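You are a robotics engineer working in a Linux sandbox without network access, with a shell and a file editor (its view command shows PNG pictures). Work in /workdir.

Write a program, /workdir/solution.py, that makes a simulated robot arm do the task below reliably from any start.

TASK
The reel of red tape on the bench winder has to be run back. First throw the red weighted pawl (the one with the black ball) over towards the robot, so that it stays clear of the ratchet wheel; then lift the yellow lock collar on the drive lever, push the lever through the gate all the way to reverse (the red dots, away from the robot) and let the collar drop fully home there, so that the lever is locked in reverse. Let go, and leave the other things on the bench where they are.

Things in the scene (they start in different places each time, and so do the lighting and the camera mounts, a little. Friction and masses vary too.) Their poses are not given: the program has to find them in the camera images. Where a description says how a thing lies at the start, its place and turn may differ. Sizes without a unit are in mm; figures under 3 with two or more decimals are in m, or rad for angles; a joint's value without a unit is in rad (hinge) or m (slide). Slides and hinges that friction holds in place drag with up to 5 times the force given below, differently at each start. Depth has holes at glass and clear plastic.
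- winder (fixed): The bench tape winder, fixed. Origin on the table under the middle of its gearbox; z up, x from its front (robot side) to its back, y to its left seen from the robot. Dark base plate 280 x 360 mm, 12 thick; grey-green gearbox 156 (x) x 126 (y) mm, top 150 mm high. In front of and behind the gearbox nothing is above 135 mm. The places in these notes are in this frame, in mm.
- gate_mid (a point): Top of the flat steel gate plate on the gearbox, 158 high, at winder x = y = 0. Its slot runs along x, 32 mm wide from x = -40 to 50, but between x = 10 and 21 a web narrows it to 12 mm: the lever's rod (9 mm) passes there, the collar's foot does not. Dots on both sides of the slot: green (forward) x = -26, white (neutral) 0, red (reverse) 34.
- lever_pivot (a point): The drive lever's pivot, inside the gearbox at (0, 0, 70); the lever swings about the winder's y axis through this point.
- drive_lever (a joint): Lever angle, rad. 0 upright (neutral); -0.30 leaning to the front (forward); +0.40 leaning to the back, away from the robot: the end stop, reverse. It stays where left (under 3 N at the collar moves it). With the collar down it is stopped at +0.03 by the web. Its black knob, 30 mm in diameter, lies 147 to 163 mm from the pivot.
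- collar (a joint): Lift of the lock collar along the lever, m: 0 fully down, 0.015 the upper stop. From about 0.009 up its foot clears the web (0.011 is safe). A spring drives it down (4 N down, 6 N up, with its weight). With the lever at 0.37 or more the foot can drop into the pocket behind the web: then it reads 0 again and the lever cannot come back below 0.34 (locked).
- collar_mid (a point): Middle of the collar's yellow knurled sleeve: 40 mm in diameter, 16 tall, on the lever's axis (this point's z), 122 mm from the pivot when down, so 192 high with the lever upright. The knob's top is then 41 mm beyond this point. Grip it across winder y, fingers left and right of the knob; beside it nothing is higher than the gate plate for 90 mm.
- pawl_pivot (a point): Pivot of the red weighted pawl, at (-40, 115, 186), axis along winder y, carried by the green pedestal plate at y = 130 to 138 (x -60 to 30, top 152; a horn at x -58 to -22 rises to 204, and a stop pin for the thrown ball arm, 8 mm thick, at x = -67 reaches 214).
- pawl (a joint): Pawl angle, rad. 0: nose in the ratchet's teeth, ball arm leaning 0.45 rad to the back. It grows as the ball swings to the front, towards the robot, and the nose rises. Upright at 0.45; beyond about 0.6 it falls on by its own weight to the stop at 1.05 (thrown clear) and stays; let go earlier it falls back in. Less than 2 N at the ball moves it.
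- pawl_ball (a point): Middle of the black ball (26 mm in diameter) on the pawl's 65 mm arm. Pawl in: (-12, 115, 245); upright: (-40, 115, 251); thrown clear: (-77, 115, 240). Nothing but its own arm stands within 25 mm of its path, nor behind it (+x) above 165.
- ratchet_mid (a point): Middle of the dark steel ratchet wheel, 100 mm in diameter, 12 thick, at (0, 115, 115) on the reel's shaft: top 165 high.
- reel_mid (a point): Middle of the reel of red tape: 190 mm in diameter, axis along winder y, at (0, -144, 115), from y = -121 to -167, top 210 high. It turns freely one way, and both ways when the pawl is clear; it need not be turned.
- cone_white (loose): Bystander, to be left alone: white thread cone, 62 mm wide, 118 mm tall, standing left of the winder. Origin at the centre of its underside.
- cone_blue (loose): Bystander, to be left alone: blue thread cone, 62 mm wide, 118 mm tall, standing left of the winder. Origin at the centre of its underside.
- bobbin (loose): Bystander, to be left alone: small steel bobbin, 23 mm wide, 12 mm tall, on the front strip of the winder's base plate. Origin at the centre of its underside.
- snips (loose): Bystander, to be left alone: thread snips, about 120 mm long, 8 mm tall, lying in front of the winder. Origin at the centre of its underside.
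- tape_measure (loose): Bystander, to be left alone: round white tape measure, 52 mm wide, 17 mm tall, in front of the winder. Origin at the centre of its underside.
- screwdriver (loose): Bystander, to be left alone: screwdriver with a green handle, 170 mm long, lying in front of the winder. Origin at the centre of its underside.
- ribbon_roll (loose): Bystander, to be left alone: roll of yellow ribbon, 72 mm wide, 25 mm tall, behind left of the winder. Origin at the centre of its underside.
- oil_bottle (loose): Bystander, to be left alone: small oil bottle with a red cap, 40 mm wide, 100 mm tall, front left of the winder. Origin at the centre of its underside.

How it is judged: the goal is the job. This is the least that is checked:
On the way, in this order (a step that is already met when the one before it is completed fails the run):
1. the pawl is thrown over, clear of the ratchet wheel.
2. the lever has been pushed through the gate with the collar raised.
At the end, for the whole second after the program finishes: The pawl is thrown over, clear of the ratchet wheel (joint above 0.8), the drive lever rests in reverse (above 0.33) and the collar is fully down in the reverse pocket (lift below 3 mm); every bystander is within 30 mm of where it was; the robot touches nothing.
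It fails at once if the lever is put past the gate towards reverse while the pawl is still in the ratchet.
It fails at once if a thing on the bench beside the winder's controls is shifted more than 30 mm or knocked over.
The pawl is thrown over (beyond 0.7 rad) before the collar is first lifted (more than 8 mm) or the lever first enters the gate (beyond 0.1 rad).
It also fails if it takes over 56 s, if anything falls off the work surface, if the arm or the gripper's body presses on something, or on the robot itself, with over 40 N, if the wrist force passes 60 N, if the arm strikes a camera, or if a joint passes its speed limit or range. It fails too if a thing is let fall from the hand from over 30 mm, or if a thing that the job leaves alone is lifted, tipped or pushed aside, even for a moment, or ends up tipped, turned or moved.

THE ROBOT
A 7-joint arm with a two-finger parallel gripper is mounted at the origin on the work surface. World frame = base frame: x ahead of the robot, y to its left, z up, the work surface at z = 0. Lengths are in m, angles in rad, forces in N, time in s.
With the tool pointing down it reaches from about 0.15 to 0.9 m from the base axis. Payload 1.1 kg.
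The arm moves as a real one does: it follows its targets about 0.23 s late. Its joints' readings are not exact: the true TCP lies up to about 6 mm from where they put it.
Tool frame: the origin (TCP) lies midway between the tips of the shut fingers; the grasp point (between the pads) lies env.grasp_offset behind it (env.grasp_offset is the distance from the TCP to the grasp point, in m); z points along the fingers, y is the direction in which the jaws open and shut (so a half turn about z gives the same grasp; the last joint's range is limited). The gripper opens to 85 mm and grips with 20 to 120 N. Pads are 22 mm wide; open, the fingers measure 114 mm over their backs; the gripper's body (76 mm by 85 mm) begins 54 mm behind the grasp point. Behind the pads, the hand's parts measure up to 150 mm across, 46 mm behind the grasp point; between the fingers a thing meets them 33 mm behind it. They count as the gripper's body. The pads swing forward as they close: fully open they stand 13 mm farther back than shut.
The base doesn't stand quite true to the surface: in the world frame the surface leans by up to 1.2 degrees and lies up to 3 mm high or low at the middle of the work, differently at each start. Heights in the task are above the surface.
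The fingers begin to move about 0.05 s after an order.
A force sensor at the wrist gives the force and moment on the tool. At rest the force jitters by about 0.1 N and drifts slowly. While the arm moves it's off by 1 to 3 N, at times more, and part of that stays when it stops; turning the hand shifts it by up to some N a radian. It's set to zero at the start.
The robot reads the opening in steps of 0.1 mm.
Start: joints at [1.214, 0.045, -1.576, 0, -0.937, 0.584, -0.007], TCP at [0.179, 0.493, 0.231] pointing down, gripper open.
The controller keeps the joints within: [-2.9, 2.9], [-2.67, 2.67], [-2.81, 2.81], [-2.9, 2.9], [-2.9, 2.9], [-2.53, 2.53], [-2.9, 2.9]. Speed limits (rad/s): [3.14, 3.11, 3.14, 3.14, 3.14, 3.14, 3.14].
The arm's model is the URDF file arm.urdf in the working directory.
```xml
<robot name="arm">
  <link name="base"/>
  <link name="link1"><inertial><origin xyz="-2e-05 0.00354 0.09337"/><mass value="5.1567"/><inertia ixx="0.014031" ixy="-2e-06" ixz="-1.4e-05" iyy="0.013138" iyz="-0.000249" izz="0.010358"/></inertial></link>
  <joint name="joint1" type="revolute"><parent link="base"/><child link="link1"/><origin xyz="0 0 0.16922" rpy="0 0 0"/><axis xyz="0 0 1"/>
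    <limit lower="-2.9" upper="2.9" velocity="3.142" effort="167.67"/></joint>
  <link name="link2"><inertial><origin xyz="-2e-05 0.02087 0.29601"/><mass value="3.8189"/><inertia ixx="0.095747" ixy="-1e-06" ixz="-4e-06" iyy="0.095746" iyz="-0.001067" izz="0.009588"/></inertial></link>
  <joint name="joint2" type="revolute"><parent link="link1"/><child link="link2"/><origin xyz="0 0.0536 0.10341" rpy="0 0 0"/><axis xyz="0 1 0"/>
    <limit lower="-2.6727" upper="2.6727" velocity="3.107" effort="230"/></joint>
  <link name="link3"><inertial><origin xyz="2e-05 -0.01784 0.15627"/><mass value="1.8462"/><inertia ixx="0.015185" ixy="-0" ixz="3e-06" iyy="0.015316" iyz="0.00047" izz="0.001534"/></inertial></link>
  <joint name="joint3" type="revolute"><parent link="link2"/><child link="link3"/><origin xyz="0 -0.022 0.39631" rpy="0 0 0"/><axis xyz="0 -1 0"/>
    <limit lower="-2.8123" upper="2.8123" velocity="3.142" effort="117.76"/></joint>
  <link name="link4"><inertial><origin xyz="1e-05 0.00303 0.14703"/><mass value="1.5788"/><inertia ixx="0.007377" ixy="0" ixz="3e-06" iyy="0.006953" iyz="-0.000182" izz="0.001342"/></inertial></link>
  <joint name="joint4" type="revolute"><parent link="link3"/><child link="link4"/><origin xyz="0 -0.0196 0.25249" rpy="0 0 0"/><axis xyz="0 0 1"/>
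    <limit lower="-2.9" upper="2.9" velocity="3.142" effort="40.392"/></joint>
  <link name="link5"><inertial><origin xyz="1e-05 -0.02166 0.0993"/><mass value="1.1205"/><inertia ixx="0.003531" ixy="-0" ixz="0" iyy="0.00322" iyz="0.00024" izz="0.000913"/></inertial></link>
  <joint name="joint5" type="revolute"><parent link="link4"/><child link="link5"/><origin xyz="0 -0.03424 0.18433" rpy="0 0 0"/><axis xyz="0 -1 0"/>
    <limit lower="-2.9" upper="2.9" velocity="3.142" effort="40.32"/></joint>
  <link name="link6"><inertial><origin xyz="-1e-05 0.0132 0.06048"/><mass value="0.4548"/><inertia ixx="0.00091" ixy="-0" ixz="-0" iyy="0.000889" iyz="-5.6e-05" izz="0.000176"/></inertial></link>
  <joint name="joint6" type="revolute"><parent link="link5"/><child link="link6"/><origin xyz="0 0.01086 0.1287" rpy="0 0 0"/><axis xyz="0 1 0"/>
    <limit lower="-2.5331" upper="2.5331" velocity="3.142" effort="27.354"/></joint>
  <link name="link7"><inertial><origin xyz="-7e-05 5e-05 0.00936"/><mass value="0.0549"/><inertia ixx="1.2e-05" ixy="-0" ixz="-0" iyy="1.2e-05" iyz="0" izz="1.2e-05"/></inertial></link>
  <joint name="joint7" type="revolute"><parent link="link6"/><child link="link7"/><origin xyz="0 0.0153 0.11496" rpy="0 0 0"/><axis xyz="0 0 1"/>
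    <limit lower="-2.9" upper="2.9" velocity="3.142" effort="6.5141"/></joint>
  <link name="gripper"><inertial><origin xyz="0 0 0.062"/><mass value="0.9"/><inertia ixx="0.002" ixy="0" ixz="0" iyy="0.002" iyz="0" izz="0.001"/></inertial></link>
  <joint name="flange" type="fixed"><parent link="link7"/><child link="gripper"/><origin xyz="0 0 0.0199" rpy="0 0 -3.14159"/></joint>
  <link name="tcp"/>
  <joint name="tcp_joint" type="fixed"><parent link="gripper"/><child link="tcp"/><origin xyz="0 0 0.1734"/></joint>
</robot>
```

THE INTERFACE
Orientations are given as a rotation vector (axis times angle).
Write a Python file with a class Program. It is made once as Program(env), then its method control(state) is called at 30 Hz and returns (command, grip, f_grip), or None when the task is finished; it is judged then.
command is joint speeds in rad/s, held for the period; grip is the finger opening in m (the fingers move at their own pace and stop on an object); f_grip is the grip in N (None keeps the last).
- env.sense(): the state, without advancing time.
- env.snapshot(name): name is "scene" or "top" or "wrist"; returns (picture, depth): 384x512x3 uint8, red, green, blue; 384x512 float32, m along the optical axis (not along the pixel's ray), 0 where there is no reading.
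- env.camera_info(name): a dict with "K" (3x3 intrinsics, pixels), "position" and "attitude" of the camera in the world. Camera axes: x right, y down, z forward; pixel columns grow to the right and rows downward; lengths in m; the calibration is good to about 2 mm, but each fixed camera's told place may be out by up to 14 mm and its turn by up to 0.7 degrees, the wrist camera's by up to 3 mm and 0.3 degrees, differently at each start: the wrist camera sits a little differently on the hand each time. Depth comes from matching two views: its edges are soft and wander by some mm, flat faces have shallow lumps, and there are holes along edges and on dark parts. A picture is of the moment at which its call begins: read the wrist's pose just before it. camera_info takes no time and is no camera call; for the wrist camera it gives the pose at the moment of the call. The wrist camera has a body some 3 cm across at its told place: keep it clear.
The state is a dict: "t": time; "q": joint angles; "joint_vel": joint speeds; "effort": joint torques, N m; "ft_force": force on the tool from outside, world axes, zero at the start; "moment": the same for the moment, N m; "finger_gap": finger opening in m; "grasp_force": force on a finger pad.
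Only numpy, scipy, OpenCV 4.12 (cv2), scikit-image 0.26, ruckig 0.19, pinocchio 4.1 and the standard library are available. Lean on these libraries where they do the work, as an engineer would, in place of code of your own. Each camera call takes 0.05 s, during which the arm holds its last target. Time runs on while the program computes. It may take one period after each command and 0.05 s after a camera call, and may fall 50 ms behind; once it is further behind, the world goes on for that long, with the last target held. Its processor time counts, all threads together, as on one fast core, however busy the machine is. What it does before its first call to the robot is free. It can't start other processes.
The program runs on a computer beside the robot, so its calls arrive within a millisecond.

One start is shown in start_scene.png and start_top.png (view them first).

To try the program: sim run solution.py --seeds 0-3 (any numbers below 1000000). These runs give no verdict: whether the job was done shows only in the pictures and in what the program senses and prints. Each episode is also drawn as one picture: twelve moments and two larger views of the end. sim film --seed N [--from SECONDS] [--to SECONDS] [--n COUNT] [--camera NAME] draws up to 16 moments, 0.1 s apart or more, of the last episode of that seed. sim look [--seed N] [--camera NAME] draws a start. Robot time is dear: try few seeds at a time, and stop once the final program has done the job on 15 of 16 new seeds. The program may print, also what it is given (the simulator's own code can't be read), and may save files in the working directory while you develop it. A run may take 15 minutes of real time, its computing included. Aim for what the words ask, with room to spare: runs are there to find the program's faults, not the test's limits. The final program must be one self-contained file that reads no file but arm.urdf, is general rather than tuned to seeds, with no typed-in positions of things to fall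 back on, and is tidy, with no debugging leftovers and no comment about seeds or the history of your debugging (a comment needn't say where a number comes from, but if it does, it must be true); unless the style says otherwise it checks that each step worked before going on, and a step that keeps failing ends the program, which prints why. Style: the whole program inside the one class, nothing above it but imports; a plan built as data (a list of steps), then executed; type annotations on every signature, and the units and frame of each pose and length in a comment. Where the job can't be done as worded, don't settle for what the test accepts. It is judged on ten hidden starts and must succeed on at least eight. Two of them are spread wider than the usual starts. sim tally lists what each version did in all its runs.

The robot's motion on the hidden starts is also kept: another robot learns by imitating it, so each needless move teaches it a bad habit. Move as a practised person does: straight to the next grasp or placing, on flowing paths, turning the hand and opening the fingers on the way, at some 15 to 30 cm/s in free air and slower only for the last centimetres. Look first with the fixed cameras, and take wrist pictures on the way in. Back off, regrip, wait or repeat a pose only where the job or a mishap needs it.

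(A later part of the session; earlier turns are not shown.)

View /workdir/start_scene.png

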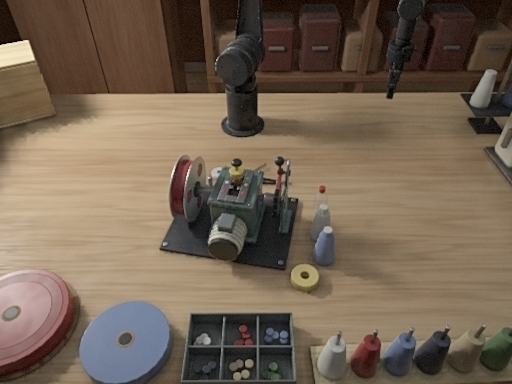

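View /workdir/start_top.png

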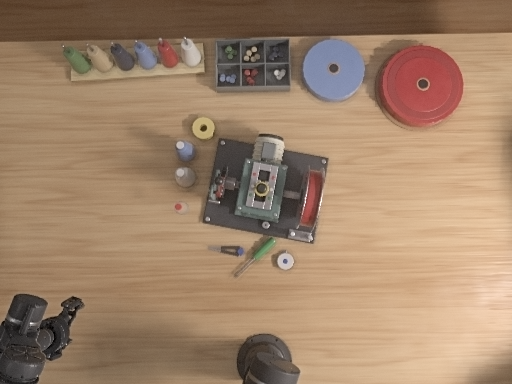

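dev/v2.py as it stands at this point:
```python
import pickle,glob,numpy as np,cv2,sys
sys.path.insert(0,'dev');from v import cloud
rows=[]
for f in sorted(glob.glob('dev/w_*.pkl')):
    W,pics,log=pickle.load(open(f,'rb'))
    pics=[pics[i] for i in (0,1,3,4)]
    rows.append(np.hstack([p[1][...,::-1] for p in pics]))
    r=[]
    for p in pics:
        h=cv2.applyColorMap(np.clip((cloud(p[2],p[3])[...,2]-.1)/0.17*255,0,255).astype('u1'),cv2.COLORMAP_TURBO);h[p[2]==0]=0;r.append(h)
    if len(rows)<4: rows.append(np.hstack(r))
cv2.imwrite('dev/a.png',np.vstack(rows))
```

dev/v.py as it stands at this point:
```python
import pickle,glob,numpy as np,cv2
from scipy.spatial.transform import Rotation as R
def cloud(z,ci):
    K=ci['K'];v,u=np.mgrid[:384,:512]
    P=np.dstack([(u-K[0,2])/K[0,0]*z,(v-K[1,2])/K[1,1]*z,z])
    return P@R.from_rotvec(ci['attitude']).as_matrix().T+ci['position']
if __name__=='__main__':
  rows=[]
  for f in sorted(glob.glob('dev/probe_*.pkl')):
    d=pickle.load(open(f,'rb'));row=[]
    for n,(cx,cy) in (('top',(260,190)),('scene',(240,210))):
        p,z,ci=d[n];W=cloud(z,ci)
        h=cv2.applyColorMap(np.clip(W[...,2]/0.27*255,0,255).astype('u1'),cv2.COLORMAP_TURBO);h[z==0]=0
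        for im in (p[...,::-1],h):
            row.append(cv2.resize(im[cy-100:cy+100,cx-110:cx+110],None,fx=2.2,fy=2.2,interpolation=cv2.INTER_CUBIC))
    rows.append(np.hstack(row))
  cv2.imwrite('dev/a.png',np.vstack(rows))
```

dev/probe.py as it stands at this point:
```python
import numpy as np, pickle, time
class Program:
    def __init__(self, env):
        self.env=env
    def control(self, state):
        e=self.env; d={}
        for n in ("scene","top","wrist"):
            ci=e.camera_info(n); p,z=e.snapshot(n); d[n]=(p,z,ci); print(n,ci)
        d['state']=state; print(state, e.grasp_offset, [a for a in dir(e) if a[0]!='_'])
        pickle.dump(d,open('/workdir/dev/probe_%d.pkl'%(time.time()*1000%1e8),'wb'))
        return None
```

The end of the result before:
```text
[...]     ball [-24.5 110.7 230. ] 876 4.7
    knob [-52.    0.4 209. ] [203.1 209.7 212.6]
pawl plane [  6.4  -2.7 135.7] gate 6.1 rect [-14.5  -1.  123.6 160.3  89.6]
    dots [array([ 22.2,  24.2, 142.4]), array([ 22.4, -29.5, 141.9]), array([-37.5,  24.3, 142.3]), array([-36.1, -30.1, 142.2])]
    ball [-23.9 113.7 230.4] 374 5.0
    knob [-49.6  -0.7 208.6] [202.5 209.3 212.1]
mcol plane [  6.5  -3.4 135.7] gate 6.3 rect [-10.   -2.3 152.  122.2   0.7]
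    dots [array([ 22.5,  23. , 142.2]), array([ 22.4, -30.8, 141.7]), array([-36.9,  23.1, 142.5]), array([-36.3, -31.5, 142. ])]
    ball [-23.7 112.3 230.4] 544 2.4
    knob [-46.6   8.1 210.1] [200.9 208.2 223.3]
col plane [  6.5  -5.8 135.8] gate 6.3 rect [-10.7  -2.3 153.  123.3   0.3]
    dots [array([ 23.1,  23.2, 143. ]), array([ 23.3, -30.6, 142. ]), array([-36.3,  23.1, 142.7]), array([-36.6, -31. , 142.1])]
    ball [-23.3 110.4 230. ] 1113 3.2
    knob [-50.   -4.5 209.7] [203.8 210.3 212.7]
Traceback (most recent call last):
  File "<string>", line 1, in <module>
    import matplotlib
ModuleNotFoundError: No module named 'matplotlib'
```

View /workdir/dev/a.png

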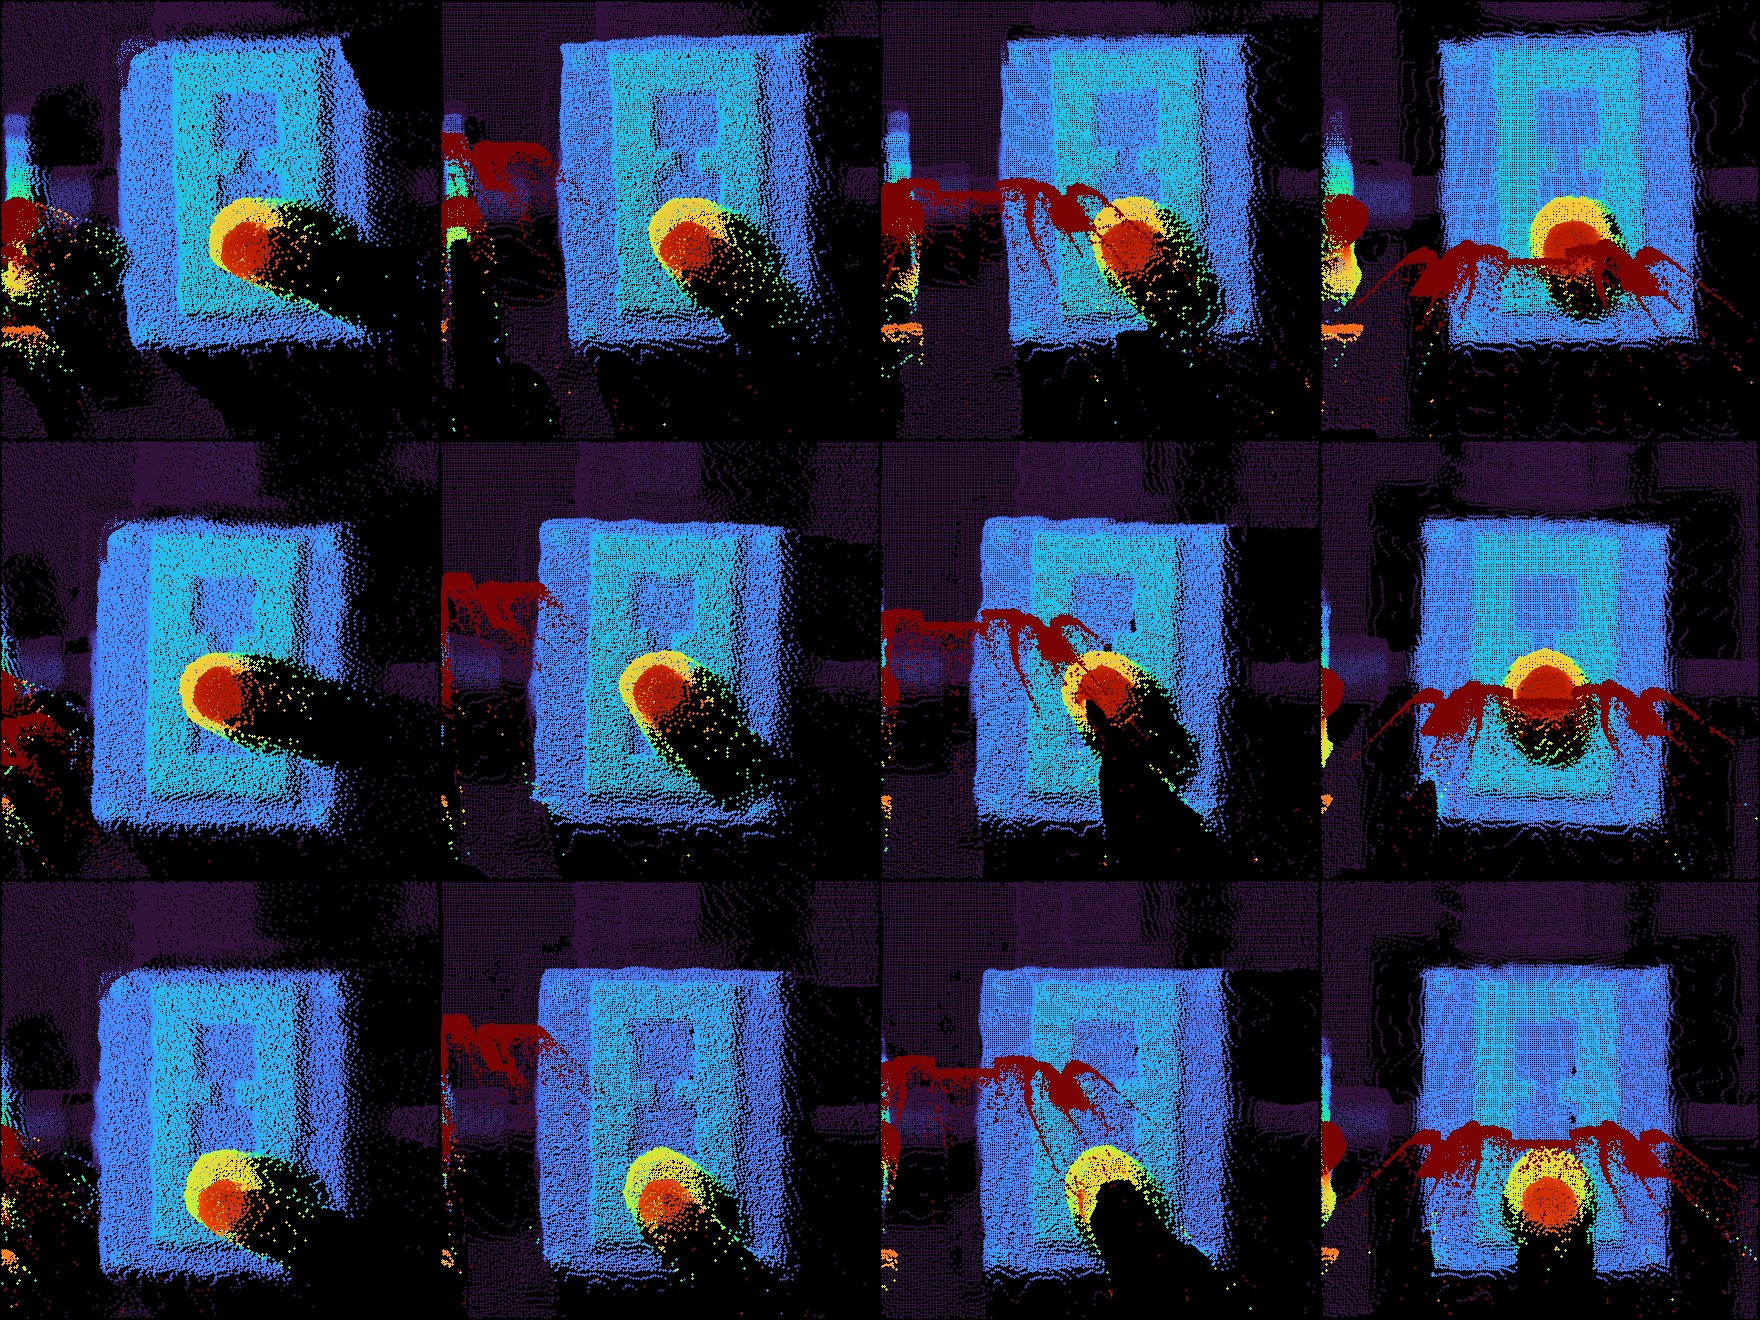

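```bash
cd /workdir; cat > dev/an2.py <<'E'
import pickle,glob,numpy as np,cv2,sys
sys.path.insert(0,'dev');from v import cloud
from scipy.spatial.transform import Rotation as R
np.set_printoptions(precision=3,suppress=True,linewidth=200)
fs=sorted(glob.glob('dev/w_*.pkl'))
(o,yaw),pics,log=pickle.load(open(fs[1],'rb'))
for i in list(range(0,24))+list(range(60,100,2)):
    s,qc=log[i];print(round(s['t'],3),qc[[0,6]],s['q'][[0,6]],s['joint_vel'][[0,6]],s['ft_force'])
Rz=R.from_euler('z',yaw).as_matrix()
ims=[]
for tag,p,z,ci,s in (pics[2],pics[4]):
    P=((cloud(z,ci)-o)@Rz)*1000-[-7.5,-2,-4]
    for yc,w in((0,5),(114,8)):
        im=np.full((600,600,3),255,'u1');k=(z>0)&(abs(P[...,1]-yc)<w)
        for g in range(-100,60,10): cv2.line(im,(400+4*g,0),(400+4*g,600),(225,)*3)
        for g in range(130,280,10): cv2.line(im,(0,1100-4*g),(600,1100-4*g),(225,)*3);cv2.putText(im,str(g),(0,1100-4*g),0,.4,(0,0,0))
        for q,c in zip(P[k],p[k]): cv2.circle(im,(int(400+4*q[0]),int(1100-4*q[2])),1,c[::-1].tolist(),-1)
        ims.append(im)
cv2.imwrite('dev/a.png',np.vstack([np.hstack(ims[:2]),np.hstack(ims[2:])]))
E
python dev/an2.py
```

View /workdir/dev/a.png

```text
0.0 [ 1.214 -0.007] [ 1.214 -0.007] [-0.001  0.   ] [0. 0. 0.]
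0.15 [ 1.214 -0.007] [ 1.215 -0.008] [0.001 0.001] [-0.02   0.091 -0.088]
0.183 [ 1.213 -0.006] [ 1.215 -0.007] [-0.     0.001] [ 0.092  0.24  -0.044]
0.217 [ 1.21  -0.004] [ 1.215 -0.008] [ 0.001 -0.   ] [-0.075  0.063 -0.068]
0.25 [ 1.205 -0.002] [ 1.215 -0.007] [0.001 0.001] [-0.124 -0.174  0.013]
0.283 [1.198 0.002] [ 1.215 -0.007] [-0.    -0.001] [ 0.086 -0.489 -0.162]
0.317 [1.189 0.008] [ 1.214 -0.007] [-0.007  0.   ] [-0.447 -0.063  0.077]
0.35 [1.178 0.014] [ 1.214 -0.007] [-0.029  0.031] [-0.474  0.936  0.256]
0.383 [1.164 0.02 ] [ 1.212 -0.005] [-0.06   0.047] [-1.284  0.387  0.29 ]
0.417 [1.149 0.027] [ 1.21  -0.003] [-0.102  0.066] [-1.42   0.407 -0.378]
0.45 [1.132 0.034] [ 1.206 -0.001] [-0.148  0.086] [-0.348  0.694  0.536]
0.483 [1.115 0.041] [1.2   0.003] [-0.199  0.105] [-0.261  0.527 -0.061]
0.517 [1.097 0.047] [1.192 0.007] [-0.252  0.123] [-0.632  0.983 -0.87 ]
0.55 [1.079 0.053] [1.183 0.011] [-0.304  0.137] [-0.86   1.239 -1.64 ]
0.583 [1.061 0.059] [1.172 0.016] [-0.35   0.146] [-2.944  0.723 -1.271]
0.617 [1.042 0.064] [1.16  0.021] [-0.39   0.153] [-1.613  0.856 -0.809]
0.65 [1.024 0.07 ] [1.146 0.027] [-0.422  0.159] [-0.927  2.02   0.119]
0.683 [1.005 0.076] [1.132 0.032] [-0.452  0.162] [-2.558  1.063  0.152]
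0.717 [0.987 0.081] [1.116 0.038] [-0.475  0.162] [-1.483 -0.716 -0.311]
0.75 [0.968 0.087] [1.1   0.044] [-0.493  0.163] [-2.55  -1.15   0.997]
0.783 [0.949 0.092] [1.083 0.05 ] [-0.509  0.163] [-1.911  0.307  0.352]
0.817 [0.931 0.097] [1.066 0.055] [-0.52   0.162] [-2.271 -0.001  0.852]
0.85 [0.912 0.103] [1.049 0.061] [-0.529  0.16 ] [ 0.499 -1.607  0.196]
0.883 [0.893 0.108] [1.031 0.066] [-0.537  0.16 ] [-1.155 -0.933 -0.985]
2.117 [0.292 0.397] [0.393 0.318] [-0.425  0.284] [-0.039 -1.37   1.311]
2.233 [0.267 0.421] [0.345 0.353] [-0.377  0.264] [ 1.314 -0.664  0.651]
2.3 [0.244 0.445] [0.323 0.371] [-0.314  0.253] [1.151 0.267 0.931]
2.367 [0.221 0.471] [0.302 0.389] [-0.31   0.273] [-0.122 -1.011 -0.895]
2.433 [0.201 0.494] [0.281 0.409] [-0.322  0.301] [ 1.423 -0.705 -1.459]
2.55 [0.185 0.513] [0.244 0.447] [-0.303  0.284] [ 1.357 -1.733  0.037]
2.617 [0.175 0.525] [0.225 0.466] [-0.246  0.255] [ 1.342 -1.85  -0.424]
2.683 [0.172 0.53 ] [0.21  0.483] [-0.217  0.233] [ 0.991 -1.585 -1.206]
2.75 [0.171 0.531] [0.197 0.498] [-0.179  0.193] [ 2.025 -0.697 -1.363]
2.817 [0.171 0.531] [0.186 0.51 ] [-0.127  0.143] [ 1.609 -1.722 -0.098]
2.883 [0.171 0.531] [0.18  0.518] [-0.078  0.095] [ 1.589 -2.735  0.223]
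2.95 [0.171 0.531] [0.176 0.523] [-0.042  0.059] [ 1.818 -1.58   0.465]
3.017 [0.171 0.531] [0.174 0.526] [-0.021  0.036] [ 0.776 -2.556  0.377]
3.083 [0.171 0.531] [0.173 0.528] [-0.011  0.02 ] [ 1.797 -1.181 -0.221]
3.15 [0.171 0.531] [0.172 0.529] [-0.006  0.012] [ 1.488 -1.746 -0.745]
3.217 [0.171 0.531] [0.172 0.53 ] [-0.005  0.006] [ 1.282 -1.978  0.008]
3.283 [0.171 0.531] [0.172 0.53 ] [-0.004  0.004] [ 1.126 -1.765 -0.097]
3.35 [0.171 0.531] [0.172 0.531] [-0.003  0.003] [ 1.09  -1.884  0.088]
3.417 [0.171 0.531] [0.171 0.531] [-0.003  0.001] [ 1.008 -1.713 -0.122]
3.483 [0.171 0.531] [0.171 0.531] [-0.002 -0.   ] [ 0.881 -1.551 -0.068]
```

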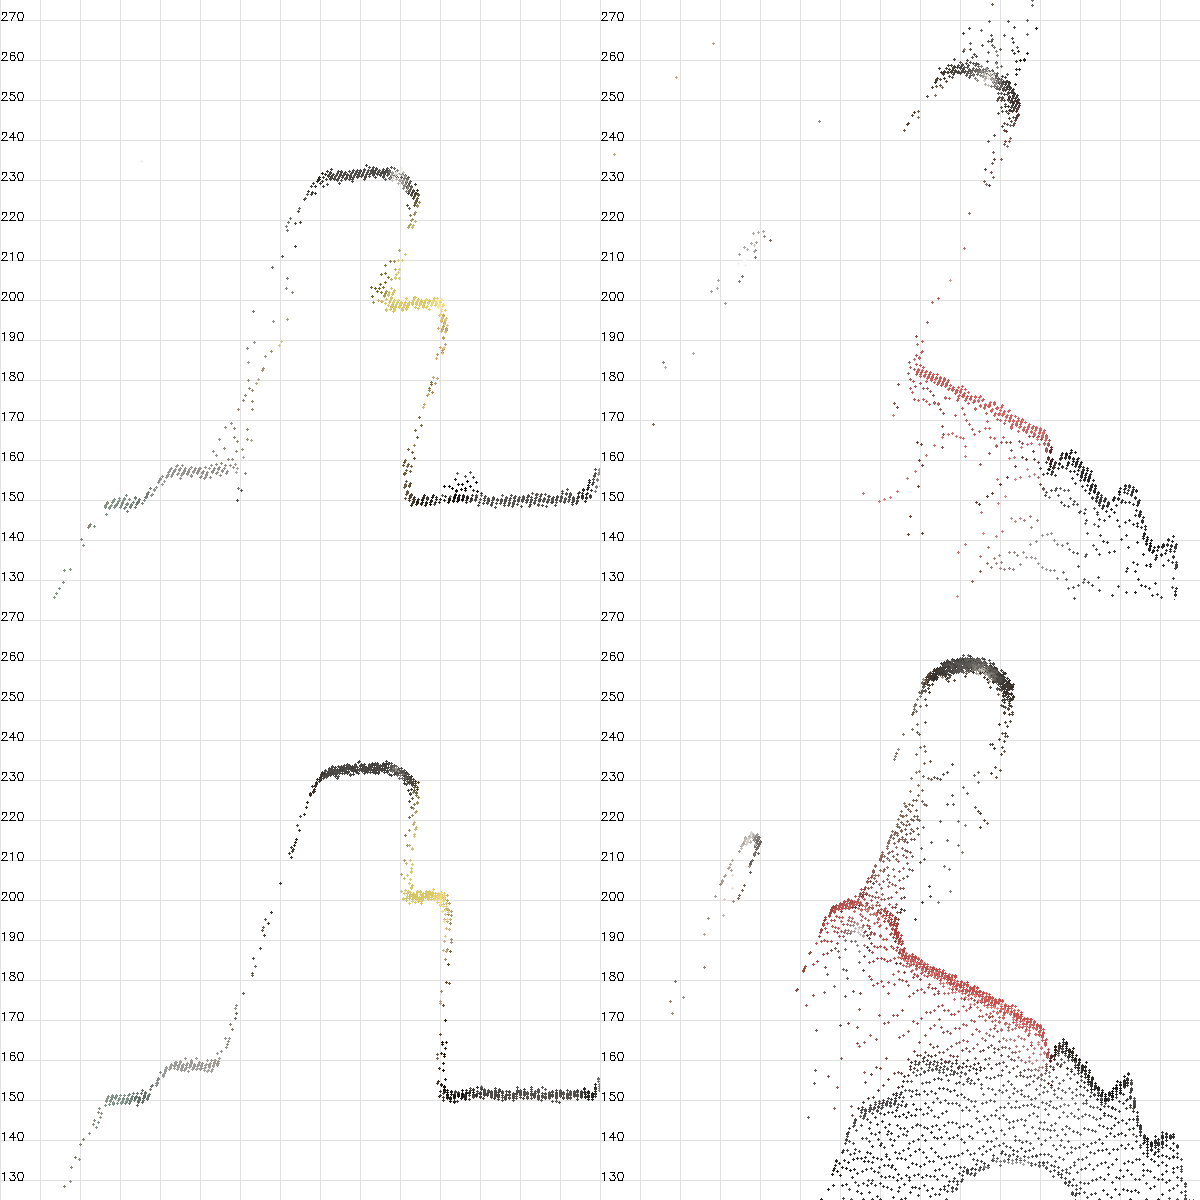

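```bash
cd /workdir; cat > solution.py <<'E'
from collections.abc import Callable, Iterator
from typing import Any, NamedTuple

import cv2
import numpy as np
import pinocchio as pin
from ruckig import InputParameter, OutputParameter, Result, Ruckig, Synchronization
from scipy.optimize import least_squares
from scipy.spatial.transform import Rotation
from scipy.special import expit


class Program:
    """Throws the winder's pawl clear, then locks its drive lever in reverse.

    Units are m, rad, N and s throughout. Frames: "world" is the robot's base; "winder"
    has its origin on the table under the gearbox, x to the back, y to the left, z up.
    A "radius" is a distance from the lever's pivot along the lever. Poses are pin.SE3.
    A motion is a generator that yields one joint-speed command (rad/s) per period.
    """

    class Step(NamedTuple):
        """One entry of the plan; after a failure the plan resumes at step `resume`."""
        name: str
        act: Callable[[], Iterator[np.ndarray]]
        resume: str

    class View(NamedTuple):
        """The pixels of a picture that have a depth reading."""
        points: np.ndarray  # (n, 3), m, world
        colours: np.ndarray  # (n, 3), red, green, blue
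        eye: np.ndarray  # camera position, m, world

    class Failure(Exception):
        """A step did not have its effect; the message says why."""

    PERIOD = 1 / 30  # s
    TRIES = 3  # failures of one step that end the program
    TIME_LIMIT = 50.0  # s, no retry starts later than this

    # The winder: m, winder frame; angles in rad.
    BOX_HALF = np.array([0.078, 0.063])  # half length and half width of the gearbox
    BOX_TOP = 0.150
    GATE_TOP = 0.158
    REEL_Y = -0.144
    REEL_HALF = np.array([0.090, 0.023])  # of the reel's part that is as high as the gearbox
    LEVER_PIVOT = np.array([0.0, 0.0, 0.070])
    PAWL_PIVOT = np.array([-0.040, 0.115, 0.186])
    NOSE_SLOPE = -0.48  # slope of the top face of the pawl's nose with the pawl in
    NOSE_OFFSET = 0.006  # distance of that face from the pawl's pivot
    PAWL_CLEAR = 0.85  # least pawl angle that counts as thrown
    REVERSE = 0.40  # lever angle at the end stop
    POCKET = 0.36  # least lever angle that counts as locked
    COLLAR_TOP = 0.130  # radius of the collar's top face when down
    KNOB_TOP = 0.163  # radius of the knob's top face
    COLLAR_WIDTH = 0.040

    # Places of the TCP for the pawl: m, winder frame, hand pointing down.
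    OVER_PAWL = np.array([0.040, 0.115, 0.315])
    BEHIND_BALL = np.array([0.024, 0.115, 0.233])
    BALL_THROWN = np.array([-0.046, 0.115, 0.236])

    # Radii of the TCP on the lever's axis, m.
    HOVER = 0.195
    LOOK = 0.165
    GRASP = 0.116  # pads on the sleeve, the knob short of the hand's inner parts
    LIFT = 0.0135  # m, lift of the collar
    LEAVE = 0.200

    # Finger openings, m, and grip, N.
    PUSH_GAP = 0.008
    OPEN_GAP = 0.068
    GRIP_FORCE = 40.0

    FREE_SPEED = 0.28  # m/s
    BUMP_FORCE = 25.0  # N, stops a move in free air
    JAM_FORCE = 40.0  # N, stops a move with the collar held

    def __init__(self, env: Any) -> None:
        self.env = env
        self.model = pin.buildModelFromUrdf("arm.urdf")
        self.data = self.model.createData()
        self.tcp_id = self.model.getFrameId("tcp")
        self.templates = self.make_templates()

        self.state: dict[str, Any] = {}
        self.q_target = np.zeros(7)  # rad, the integral of the commands
        self.gap = self.OPEN_GAP  # m, commanded finger opening
        self.winder = pin.SE3.Identity()  # winder frame in the world
        self.lever = -0.15  # rad, lever angle: the middle of its free range until it is seen
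        self.free = InputParameter(6)  # TCP x, y, z (m), yaw, pitch, roll (rad), world
        self.polar = InputParameter(2)  # lever angle (rad) and TCP radius (m)
        self.give = np.zeros(3)  # m, lever frame, how far the hand has yielded to forces
        self.force_zero = np.zeros(3)  # N, world, the reading with the hand free

        self.plan = [
            self.Step("find the winder", self.find_winder, resume="find the winder"),
            self.Step("reach the pawl", self.reach_pawl, resume="reach the pawl"),
            self.Step("throw the pawl", self.throw_pawl, resume="reach the pawl"),
            self.Step("reach the lever", self.reach_lever, resume="reach the lever"),
            self.Step("check the pawl", self.check_pawl, resume="reach the pawl"),
            self.Step("grip the collar", self.grip_collar, resume="reach the lever"),
            self.Step("lift the collar", self.lift_collar, resume="reach the lever"),
            self.Step("push to reverse", self.push_lever, resume="reach the lever"),
            self.Step("lower the collar", self.lower_collar, resume="reach the lever"),
            self.Step("let go", self.let_go, resume="reach the lever"),
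        ]
        self.run = self.execute()

    # ------------------------------------------------------------------ execution

    def control(self, state: dict[str, Any]) -> tuple[np.ndarray, float, float] | None:
        self.state = state
        command = next(self.run, None)
        return None if command is None else (command, self.gap, self.GRIP_FORCE)

    def execute(self) -> Iterator[np.ndarray]:
        """Runs the plan, backing off and resuming after a failed step."""
        self.q_target = np.array(self.state["q"])
        self.gap = self.state["finger_gap"]
        self.restart_free_path()
        names = [step.name for step in self.plan]
        failures = dict.fromkeys(names, 0)
        index = 0
        while index < len(self.plan):
            step = self.plan[index]
            try:
                yield from step.act()
                index += 1
            except self.Failure as failure:
                print(f"'{step.name}' failed: {failure}")
                failures[step.name] += 1
                if index > 0:
                    yield from self.back_off()
                if failures[step.name] >= self.TRIES or self.state["t"] > self.TIME_LIMIT:
                    print(f"Giving up at '{step.name}'.")
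                    return
                index = names.index(step.resume)

    # ---------------------------------------------------------------------- steps

    def find_winder(self) -> Iterator[np.ndarray]:
        """Places the winder to within a few cm with the top camera."""
        view = self.look("top")
        yield np.zeros(7)
        self.winder = self.match_winder(view)

    def reach_pawl(self) -> Iterator[np.ndarray]:
        """Swings in over the pawl, refining the winder's pose on the way."""
        self.gap = self.PUSH_GAP
        yield from self.move(self.upright_pose(self.OVER_PAWL), self.FREE_SPEED, blend=0.015)
        view = self.look("wrist")
        self.winder = self.fit_winder(view)
        seen = self.measure_lever(view)
        self.lever = self.lever if seen is None else seen

    def throw_pawl(self) -> Iterator[np.ndarray]:
        """Drops in behind the ball and sweeps it over with the side of the fingertips."""
        yield from self.move(self.upright_pose(self.BEHIND_BALL), 0.20, blend=0.010)
        yield from self.move(self.upright_pose(self.BALL_THROWN), 0.12, blend=0.003)

    def reach_lever(self) -> Iterator[np.ndarray]:
        """Comes in along the lever's axis and measures it from close by."""
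        self.gap = self.OPEN_GAP
        yield from self.move(self.lever_pose(self.lever, self.HOVER), 0.22, blend=0.015)
        yield from self.move(self.lever_pose(self.lever, self.LOOK), 0.08, blend=0.004)
        self.close_view = self.look("wrist")
        self.winder = self.fit_winder(self.close_view)
        seen = self.measure_lever(self.close_view)
        if seen is None:
            raise self.Failure("the lever's knob is not to be seen")
        self.lever = seen

    def check_pawl(self) -> Iterator[np.ndarray]:
        """Makes sure the pawl is clear before the collar is touched."""
        angle = self.measure_pawl(self.close_view)
        if angle is None:
            raise self.Failure("the pawl is not to be seen")
        if angle < self.PAWL_CLEAR:
            raise self.Failure(f"the pawl stands at {angle:.2f} rad")
        yield from ()

    def grip_collar(self) -> Iterator[np.ndarray]:
        """Closes the fingers on the sleeve, letting it centre the hand."""
        goal = self.lever_pose(self.lever, self.GRASP)
        yield from self.move(goal, 0.10)
        self.gap = self.COLLAR_WIDTH + 0.014
        yield from self.wait(lambda: self.distance_to(goal) < 0.002, 1.0)
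        self.force_zero = np.array(self.state["ft_force"])
        self.give = np.zeros(3)
        self.polar.current_position = [self.lever, self.GRASP]
        self.polar.current_velocity = self.polar.current_acceleration = [0.0, 0.0]
        self.gap = self.COLLAR_WIDTH - 0.015
        yield from self.hold(lambda: self.state["grasp_force"] > 0.6 * self.GRIP_FORCE, 1.5)
        self.check_grip()

    def lift_collar(self) -> Iterator[np.ndarray]:
        yield from self.swing(self.lever, self.GRASP + self.LIFT)
        yield from self.hold(lambda: False, 0.3)
        self.check_grip()

    def push_lever(self) -> Iterator[np.ndarray]:
        yield from self.swing(self.REVERSE + 0.02, self.GRASP + self.LIFT)
        yield from self.hold(lambda: False, 0.5)
        self.lever = self.REVERSE
        self.check_grip()

    def lower_collar(self) -> Iterator[np.ndarray]:
        yield from self.swing(self.REVERSE, self.GRASP)
        yield from self.hold(lambda: False, 0.3)

    def let_go(self) -> Iterator[np.ndarray]:
        """Withdraws along the lever and checks by eye that it is locked in reverse."""
        yield from self.open_hand()
        goal = self.lever_pose(self.lever, self.LEAVE)
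        yield from self.move(goal, 0.18)
        yield from self.wait(lambda: self.distance_to(goal) < 0.010, 1.0)
        view = self.look("wrist")
        self.winder = self.fit_winder(view)
        angle = self.measure_lever(view)
        if angle is None:
            raise self.Failure("the lever's knob is not to be seen")
        self.lever = angle
        lift = self.measure_lift(view)
        if lift is None:
            raise self.Failure("the collar is not to be seen")
        if angle < self.POCKET or lift > 0.003:
            raise self.Failure(f"lever at {angle:.2f} rad, collar {1000 * lift:.0f} mm up")
        print(f"Locked in reverse: lever at {angle:.2f} rad, collar lift {1000 * lift:.1f} mm.")

    def check_grip(self) -> None:
        gap = self.state["finger_gap"]
        if abs(gap - self.COLLAR_WIDTH) > 0.005 or self.state["grasp_force"] < 5.0:
            raise self.Failure(f"the collar is not held (fingers {1000 * gap:.0f} mm apart)")

    def open_hand(self) -> Iterator[np.ndarray]:
        """Opens the fingers until they are off the collar."""
        self.gap = self.OPEN_GAP
        yield from self.wait(lambda: self.state["finger_gap"] > self.COLLAR_WIDTH + 0.004, 1.0)
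        self.restart_free_path()

    def back_off(self) -> Iterator[np.ndarray]:
        """After a failure: lets go and draws the hand back along its own axis."""
        self.restart_free_path()
        if self.state["grasp_force"] > 1.0:
            yield from self.open_hand()
        goal = self.tcp_pose(self.state["q"])
        height = self.winder.actInv(goal.translation)[2]
        goal.translation -= goal.rotation[:, 2] * max(self.OVER_PAWL[2] - height, 0.0)
        yield from self.move(goal, 0.15, guarded=False)

    # --------------------------------------------------------------------- motion

    def tcp_pose(self, q: np.ndarray) -> pin.SE3:
        """TCP in the world for joint angles q."""
        pin.framesForwardKinematics(self.model, self.data, q)
        return self.data.oMf[self.tcp_id].copy()

    def distance_to(self, goal: pin.SE3) -> float:
        """Distance (m) of the measured TCP from a world pose."""
        return float(np.linalg.norm(self.tcp_pose(self.state["q"]).translation - goal.translation))

    def upright_pose(self, place: np.ndarray) -> pin.SE3:
        """World pose of the TCP at a place (m, winder), pointing down, jaws along winder y."""
        return self.winder * pin.SE3(np.diag([1.0, -1.0, -1.0]), place)

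    def lever_frame(self, angle: float) -> pin.SE3:
        """The lever's frame in the world: origin at the pivot, z along the lever."""
        return self.winder * pin.SE3(pin.utils.rotate("y", float(angle)), self.LEVER_PIVOT)

    def lever_pose(self, angle: float, radius: float, shift: np.ndarray | float = 0.0) -> pin.SE3:
        """World pose of the TCP on the lever's axis, facing the pivot; shift in m, lever frame."""
        place = np.array([0.0, 0.0, radius]) + shift
        return self.lever_frame(angle) * pin.SE3(np.diag([1.0, -1.0, -1.0]), place)

    def lever_force(self) -> np.ndarray:
        """Force (N, lever frame) on the hand since it took hold."""
        frame = self.lever_frame(self.polar.current_position[0])
        return frame.rotation.T @ (self.state["ft_force"] - self.force_zero)

    @staticmethod
    def to_vector(pose: pin.SE3) -> np.ndarray:
        """A world pose as x, y, z (m) and yaw, pitch, roll (rad) from pointing down."""
        turn = Rotation.from_matrix(pose.rotation @ np.diag([1.0, -1.0, -1.0]))
        return np.r_[pose.translation, turn.as_euler("ZYX")]

    @staticmethod
    def to_pose(vector: np.ndarray) -> pin.SE3:
        """The inverse of to_vector."""
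        turn = Rotation.from_euler("ZYX", vector[3:]).as_matrix()
        return pin.SE3(turn @ np.diag([1.0, -1.0, -1.0]), vector[:3])

    def track(self, pose: pin.SE3) -> np.ndarray:
        """Joint speeds (rad/s) that take the arm's target to a world pose in one period."""
        q = self.q_target.copy()
        for _ in range(3):
            now = self.tcp_pose(q)
            error = np.r_[pose.translation - now.translation,
                          pin.log3(pose.rotation @ now.rotation.T)]
            jacobian = pin.computeFrameJacobian(self.model, self.data, q, self.tcp_id,
                                                pin.LOCAL_WORLD_ALIGNED)
            q += jacobian.T @ np.linalg.solve(jacobian @ jacobian.T + 1e-5 * np.eye(6), error)
        q = np.clip(q, self.model.lowerPositionLimit + 0.05, self.model.upperPositionLimit - 0.05)
        speeds = (q - self.q_target) / self.PERIOD
        speeds /= max(1.0, np.max(np.abs(speeds) / (0.6 * self.model.velocityLimit)))
        self.q_target = self.q_target + speeds * self.PERIOD
        return speeds

    def restart_free_path(self) -> None:
        """Lets the next free move start from rest at the arm's present target."""
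        self.free.current_position = self.to_vector(self.tcp_pose(self.q_target)).tolist()
        self.free.current_velocity = self.free.current_acceleration = [0.0] * 6

    def move(self, goal: pin.SE3, speed: float, blend: float = 0.0,
             guarded: bool = True) -> Iterator[np.ndarray]:
        """Heads for a world pose at a speed (m/s); hands over to the next move `blend` m short."""
        target = self.to_vector(goal)
        way = np.abs(target[:3] - self.free.current_position[:3])
        share = np.maximum(way / max(np.linalg.norm(way), 1e-6), 0.4)
        self.free.target_position = target.tolist()
        self.free.max_velocity = [*(speed * share), 1.2, 0.9, 0.9]
        self.free.max_acceleration = [0.8] * 3 + [3.0] * 3
        self.free.max_jerk = [6.0] * 3 + [25.0] * 3
        self.free.synchronization = Synchronization.Phase
        planner, output = Ruckig(6, self.PERIOD), OutputParameter(6)
        while True:
            force = np.linalg.norm(self.state["ft_force"])
            if guarded and force > self.BUMP_FORCE:
                raise self.Failure(f"the hand ran into something ({force:.0f} N)")
            result = planner.update(self.free, output)
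            output.pass_to_input(self.free)
            vector = np.array(output.new_position)
            yield self.track(self.to_pose(vector))
            if result == Result.Finished or np.linalg.norm((vector - target)[:3]) < blend:
                return

    def swing(self, angle: float, radius: float) -> Iterator[np.ndarray]:
        """With the collar held, moves the TCP about the pivot to a lever angle and a radius (m)."""
        self.polar.target_position = [angle, radius]
        self.polar.max_velocity = [0.55, 0.04]
        self.polar.max_acceleration = [1.5, 0.25]
        self.polar.max_jerk = [10.0, 3.0]
        planner, output = Ruckig(2, self.PERIOD), OutputParameter(2)
        result = Result.Working
        while result == Result.Working:
            result = planner.update(self.polar, output)
            output.pass_to_input(self.polar)
            yield self.comply()

    def comply(self) -> np.ndarray:
        """Joint speeds (rad/s) that follow the polar path, yielding to forces it should not meet."""
        force = self.lever_force()
        if np.linalg.norm(force) > self.JAM_FORCE:
            raise self.Failure(f"the lever jams ({np.linalg.norm(force):.0f} N)")
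        allowed = np.array([20.0, 2.0, 12.0])  # N, lever frame
        self.give += 0.0003 * (force - np.clip(force, -allowed, allowed)) * self.PERIOD
        return self.track(self.lever_pose(*self.polar.current_position, self.give))

    def hold(self, done: Callable[[], bool], timeout: float) -> Iterator[np.ndarray]:
        """Stays on the collar, compliantly, until a condition is met or `timeout` s have passed."""
        end = self.state["t"] + timeout
        while not done() and self.state["t"] < end:
            yield self.comply()

    def wait(self, done: Callable[[], bool], timeout: float) -> Iterator[np.ndarray]:
        """Keeps the target still until a condition is met or `timeout` s have passed."""
        end = self.state["t"] + timeout
        while not done() and self.state["t"] < end:
            yield np.zeros(7)

    # --------------------------------------------------------------------- vision

    def look(self, camera: str) -> View:
        """Takes a picture and lifts every second pixel of every second row into the world."""
        info = self.env.camera_info(camera)
        picture, depth = self.env.snapshot(camera)
        rows, columns = 2 * np.array(np.nonzero(depth[::2, ::2] > 0))
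        rays = np.c_[columns, rows, np.ones(len(rows))] @ np.linalg.inv(info["K"]).T
        turn = Rotation.from_rotvec(info["attitude"]).as_matrix()
        points = (rays * depth[rows, columns, None]) @ turn.T + info["position"]
        return self.View(points, picture[rows, columns].astype(float), np.array(info["position"]))

    @staticmethod
    def in_frame(frame: pin.SE3, points: np.ndarray) -> np.ndarray:
        """World points (m) expressed in a frame."""
        return (points - frame.translation) @ frame.rotation

    def fit_table(self, points: np.ndarray) -> np.ndarray:
        """The table as z = a x + b y + c (m, world), from world points."""
        low = points[np.abs(points[:, 2]) < 0.04][::5]
        if len(low) < 100:
            raise self.Failure("the table is not to be seen")
        design = np.c_[low[:, :2], np.ones(len(low))]
        plane = np.array([0.0, 0.0, np.median(low[:, 2])])
        for tolerance in (0.020, 0.008, 0.005, 0.004):
            near = np.abs(low[:, 2] - design @ plane) < tolerance
            plane = np.linalg.lstsq(design[near], low[near, 2], rcond=None)[0]
        return plane

    CELL = 0.008  # m, cell of the plan view used for the first search

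    def make_templates(self) -> list[tuple[float, np.ndarray]]:
        """Plan views of the winder's tall parts for each yaw (rad): + where tall, - where low."""
        across = np.mgrid[-26:27, -26:27] * self.CELL
        templates = []
        for yaw in np.arange(-1.4, 1.41, 0.05):
            x = np.cos(yaw) * across[0] + np.sin(yaw) * across[1]
            y = np.cos(yaw) * across[1] - np.sin(yaw) * across[0]
            box = (np.abs(x) < self.BOX_HALF[0]) & (np.abs(y) < self.BOX_HALF[1])
            reel = (np.abs(x) < self.REEL_HALF[0]) & (np.abs(y - self.REEL_Y) < self.REEL_HALF[1])
            around = (np.abs(x) < 0.11) & (y > -0.19) & (y < 0.095)
            template = np.where(box | reel, 1.0, -1.0 * around) / np.sum(box | reel)
            templates.append((float(yaw), template.astype(np.float32)))
        return templates

    def match_winder(self, view: View) -> pin.SE3:
        """The winder's world pose from the outline of its tall parts in a top view."""
        corner, size = np.array([0.15, -0.60]), np.array([108, 150])  # m, world; cells
        cells = np.floor((view.points[:, :2] - corner) / self.CELL).astype(int)
        inside = np.all((cells >= 0) & (cells < size), axis=1)
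        points, cells = view.points[inside], cells[inside]
        plane = self.fit_table(points)
        height = points[:, 2] - points[:, :2] @ plane[:2] - plane[2]
        tall = np.zeros(size, np.float32)
        tall[tuple(cells[(height > 0.135) & (height < 0.28)].T)] = 1.0
        matches = []
        for yaw, template in self.templates:
            scores = cv2.filter2D(tall, -1, template, borderType=cv2.BORDER_CONSTANT)
            _, score, _, (column, row) = cv2.minMaxLoc(scores)
            matches.append((score, yaw, row, column))
        score, yaw, row, column = max(matches)
        if score < 0.5:
            raise self.Failure("nothing on the bench has the winder's outline")
        centre = corner + (np.array([row, column]) + 0.5) * self.CELL
        return pin.SE3(pin.utils.rotate("z", yaw), np.r_[centre, 0.0])

    def fit_winder(self, view: View) -> pin.SE3:
        """Refines the winder's world pose from the table and the gearbox's top in a wrist view."""
        plane = self.fit_table(view.points)
        up = np.r_[-plane[:2], 1.0] / np.hypot(np.linalg.norm(plane[:2]), 1.0)
        left = np.cross(up, self.winder.rotation[:, 0])
        left /= np.linalg.norm(left)
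        centre = self.winder.translation[:2]
        frame = pin.SE3(np.c_[np.cross(left, up), left, up],
                        np.r_[centre, centre @ plane[:2] + plane[2]])
        points, eye = self.in_frame(frame, view.points), frame.actInv(view.eye)

        # The gearbox's top and the gate plate together give the level.
        near = points[np.all(np.abs(points[:, :2]) < self.BOX_HALF + 0.01, axis=1), 2]
        near = near[np.abs(near - self.BOX_TOP) < 0.025]
        if len(near) < 300:
            raise self.Failure("the gearbox is not where the top camera put it")
        shifts = np.arange(-0.012, 0.012, 0.00025)
        off = near - shifts[:, None]
        off = np.minimum(np.abs(off - self.BOX_TOP), np.abs(off - self.GATE_TOP))
        rise = shifts[np.argmin(np.sum(np.minimum(off, 0.003) ** 2, axis=1))]
        points[:, 2] -= rise
        eye[2] -= rise

        # Each ray either ends on the gearbox's top or passes that level beside it.
        points = points[points[:, 2] < self.GATE_TOP + 0.004]
        reach = (self.BOX_TOP - eye[2]) / (points[:, 2] - eye[2])
        spots = eye[:2] + (points[:, :2] - eye[:2]) * reach[:, None]
        on_top = points[:, 2] > self.BOX_TOP - 0.004

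        def outside(fit: np.ndarray, places: np.ndarray) -> np.ndarray:
            """Distance (m) of places outside the gearbox's outline moved by x, y, yaw."""
            local = (places - fit[:2]) @ pin.utils.rotate("z", fit[2])[:2, :2]
            return np.max(np.abs(local) - self.BOX_HALF, axis=1)

        fit = np.zeros(3)
        for band, blur, stride in ((0.030, 0.006, 4), (0.008, 0.0015, 1)):  # m, m, pixels
            edge = np.flatnonzero(np.abs(outside(fit, spots)) < band)[::stride]
            result = least_squares(lambda f: expit(-outside(f, spots[edge]) / blur) - on_top[edge],
                                   fit, x_scale=[0.01, 0.01, 0.1], max_nfev=12, ftol=1e-4)
            fit = result.x
        if len(edge) < 200 or np.mean(np.abs(result.fun) > 0.5) > 0.25:
            raise self.Failure("the gearbox's outline does not fit the wrist picture")
        return frame * pin.SE3(pin.utils.rotate("z", fit[2]), np.r_[fit[:2], rise])

    def measure_lever(self, view: View) -> float | None:
        """Lever angle (rad) from the top face of its knob, if that is in view."""
        x, y, z = self.in_frame(self.lever_frame(0.0), view.points).T
        angles = np.arctan2(x, z)
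        knob = ((np.abs(np.hypot(x, z) - self.KNOB_TOP) < 0.004) & (np.abs(y) < 0.018)
                & (np.abs(angles - 0.05) < 0.5))
        if knob.sum() < 60:
            return None
        knob &= np.abs(angles - np.median(angles[knob])) < 0.12
        return float(np.mean(np.percentile(angles[knob], [10, 90])))

    def measure_lift(self, view: View) -> float | None:
        """Collar lift (m) from how far its top face lies below the knob's, if both are in view."""
        x, y, z = self.in_frame(self.lever_frame(self.lever), view.points).T
        red, green, blue = view.colours.T
        off_axis = np.hypot(x, y)
        knob = (off_axis < 0.008) & (np.abs(z - self.KNOB_TOP) < 0.006)
        collar = ((off_axis < 0.018) & (np.abs(z - self.COLLAR_TOP - 0.006) < 0.012)
                  & (np.minimum(red, green) > 1.3 * blue))
        if knob.sum() < 15 or collar.sum() < 15:
            return None
        return float(self.KNOB_TOP - self.COLLAR_TOP - np.median(z[knob]) + np.median(z[collar]))

    def measure_pawl(self, view: View) -> float | None:
        """Pawl angle (rad) from the slope of its red nose, if that is in view."""
        x, y, z = (self.in_frame(self.winder, view.points) - self.PAWL_PIVOT).T
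        red, green, blue = view.colours.T
        reach = np.hypot(x, z)
        nose = ((np.abs(y) < 0.012) & (x > 0.0) & (reach > 0.025) & (reach < 0.052)
                & (red > 1.4 * np.maximum(green, blue)))
        if nose.sum() < 15:
            return None
        slopes = np.arctan2(z[nose], x[nose]) - np.arcsin(self.NOSE_OFFSET / reach[nose])
        return float(np.percentile(slopes, 75) - self.NOSE_SLOPE)
E
cat > dev/mk.sh <<'E'
#!/bin/bash
# builds dev/run.py = solution + logging
cd /workdir; sed 's/^class Program:/class Base:/' solution.py > dev/run.py; cat dev/wrap.py ${1:-/dev/null} >> dev/run.py
E
cat > dev/wrap.py <<'E'

import pickle, time
class EnvLog:
    def __init__(s,e): s.e=e; s.pics=[]
    def camera_info(s,n): s.ci=s.e.camera_info(n); return s.ci
    def snapshot(s,n):
        r=s.e.snapshot(n); s.pics.append((n,r[0],r[1],s.ci)); return r
class Program(Base):
    def __init__(s,env):
        super().__init__(EnvLog(env)); s.log=[]; s.cur=''
        def wrap(st):
            def f():
                s.cur=st.name; yield from st.act()
            return st._replace(act=f)
        s.plan=[wrap(st) for st in s.plan]; s.ws=[]
    def fit_winder(s,v):
        w=super().fit_winder(v); d=s.winder.actInv(w); s.ws.append(w.homogeneous)
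        print('t %.2f fit'%s.state['t'],np.round(w.translation,3),'yaw %.2f'%np.arctan2(w.rotation[1,0],w.rotation[0,0]),'d',np.round(d.translation*1e3,1),np.round(pin.log3(d.rotation),3)); return w
    def measure_lever(s,v):
        r=super().measure_lever(v); print('   lever',r and round(r,3),'pawl',s.measure_pawl(v)); return r
    def control(s,state):
        r=super().control(state)
        s.log.append(dict(state,step=s.cur,tcp=s.tcp_pose(state['q']).homogeneous,cmd=s.tcp_pose(s.q_target).homogeneous,W=s.winder.homogeneous,give=s.give.copy(),f=s.lever_force(),polar=list(s.polar.current_position)))
        if r is None:
            k='%.3f_%.3f'%tuple(s.winder.translation[:2]); print('log',k)
            pickle.dump((s.log,s.env.pics,s.ws),open('/workdir/dev/L_%s.pkl'%k,'wb'))
        return r
E
chmod +x dev/mk.sh; dev/mk.sh
cat > dev/off.py <<'E'
import sys,pickle,glob,time;sys.path.insert(0,'.')
from solution import *
np.set_printoptions(precision=3,suppress=True,linewidth=200)
class E:
    def camera_info(s,n): return s.ci
    def snapshot(s,n): return s.p,s.z
e=E();p=Program(e)
for f in sorted(glob.glob('dev/probe_*.pkl')):
    e.p,e.z,e.ci=pickle.load(open(f,'rb'))['top'];t=time.process_time();w=p.match_winder(p.look('top'));print(w.translation,pin.log3(w.rotation),time.process_time()-t)
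for f in sorted(glob.glob('dev/w_*.pkl')):
    (o,yaw),pics,log=pickle.load(open(f,'rb'));print(f)
    for tag,e.p,e.z,e.ci,s in pics:
        W0=p.winder=pin.SE3(pin.utils.rotate('z',yaw),o)
        t=time.process_time();v=p.look('wrist')
        try: p.winder=p.fit_winder(v)
        except p.Failure as x: print(x);continue
        l=p.measure_lever(v);p.lever=l or 0;t=time.process_time()-t
        d=W0.actInv(p.winder);print(tag,'reddotmid',d.act(np.array([.034,0,.158]))*1e3,pin.log3(d.rotation),l,p.measure_lift(v),p.measure_pawl(v),round(t,3))
E
python dev/off.py
```

```text
[ 0.578 -0.108  0.   ] [ 0.   -0.   -0.25] 0.1257853309999999
[0.586 0.02  0.   ] [ 0.  -0.  -0.4] 0.12238130399999991
[0.61  0.156 0.   ] [0.  0.  0.1] 0.12699148599999988
[ 0.538 -0.148  0.   ] [0.  0.  0.1] 0.11417790699999997
dev/w_14469311.pkl
m100 reddotmid [ 48.801 -11.942 148.624] [0.002 0.017 0.037] None None -0.05678902303694555 0.056
m30 reddotmid [ 47.336 -11.418 148.753] [0.002 0.017 0.028] -0.18669913862802695 0.0002946931471742298 -0.04941563881291089 0.052
pawl reddotmid [ 47.994 -11.865 148.504] [0.002 0.017 0.025] -0.176285345059561 0.00028155610363753136 -0.04909319141415036 0.05
mcol reddotmid [ 48.102 -12.364 149.007] [0.003 0.017 0.032] -0.17687636840176374 0.0001278694405170422 -0.03848322961747175 0.051
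col reddotmid [ 48.49  -13.558 149.633] [0.003 0.017 0.027] -0.18232082349298617 -5.1905450815153964e-05 -0.047780894362959625 0.061
dev/w_14469992.pkl
m100 reddotmid [ 25.239  -0.464 153.035] [ 0.015  0.006 -0.026] None None -0.05166269976011473 0.048
m30 reddotmid [ 25.052  -0.287 152.855] [ 0.015  0.006 -0.028] -0.05314966070520377 -2.5040773094342494e-05 -0.03185468614966558 0.054
pawl reddotmid [ 26.027   0.054 152.766] [ 0.016  0.005 -0.023] -0.04938225945069624 0.00030116694530010757 -0.04425771423970848 0.049
mcol reddotmid [ 26.146  -1.709 153.258] [ 0.016  0.005 -0.05 ] -0.04309846352846167 0.00051218847763565 -0.0833734724778532 0.047
col reddotmid [ 26.706  -2.2   154.148] [ 0.017  0.005 -0.028] -0.05837045394407548 0.0006417564618297067 -0.04943605343002844 0.051
dev/w_14470479.pkl
m100 reddotmid [ 21.767  -1.38  142.665] [ 0.013 -0.001  0.008] None None -0.052390920993866996 0.046
m30 reddotmid [ 20.866  -1.045 142.023] [ 0.013 -0.001 -0.001] -0.25482258733735474 0.00030707269073837473 -0.02702212297016615 0.05
pawl reddotmid [ 21.566  -0.726 141.74 ] [ 0.012 -0.     0.002] -0.24520632750209612 0.0012496147259753454 -0.03189924276071543 0.048
mcol reddotmid [ 21.759  -2.198 141.932] [ 0.013 -0.    -0.006] None None -0.04526675222651311 0.048
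col reddotmid [ 22.957  -2.896 142.224] [ 0.014 -0.    -0.006] -0.2542123267896623 0.0004077200246468127 -0.06548879085344639 0.047
```

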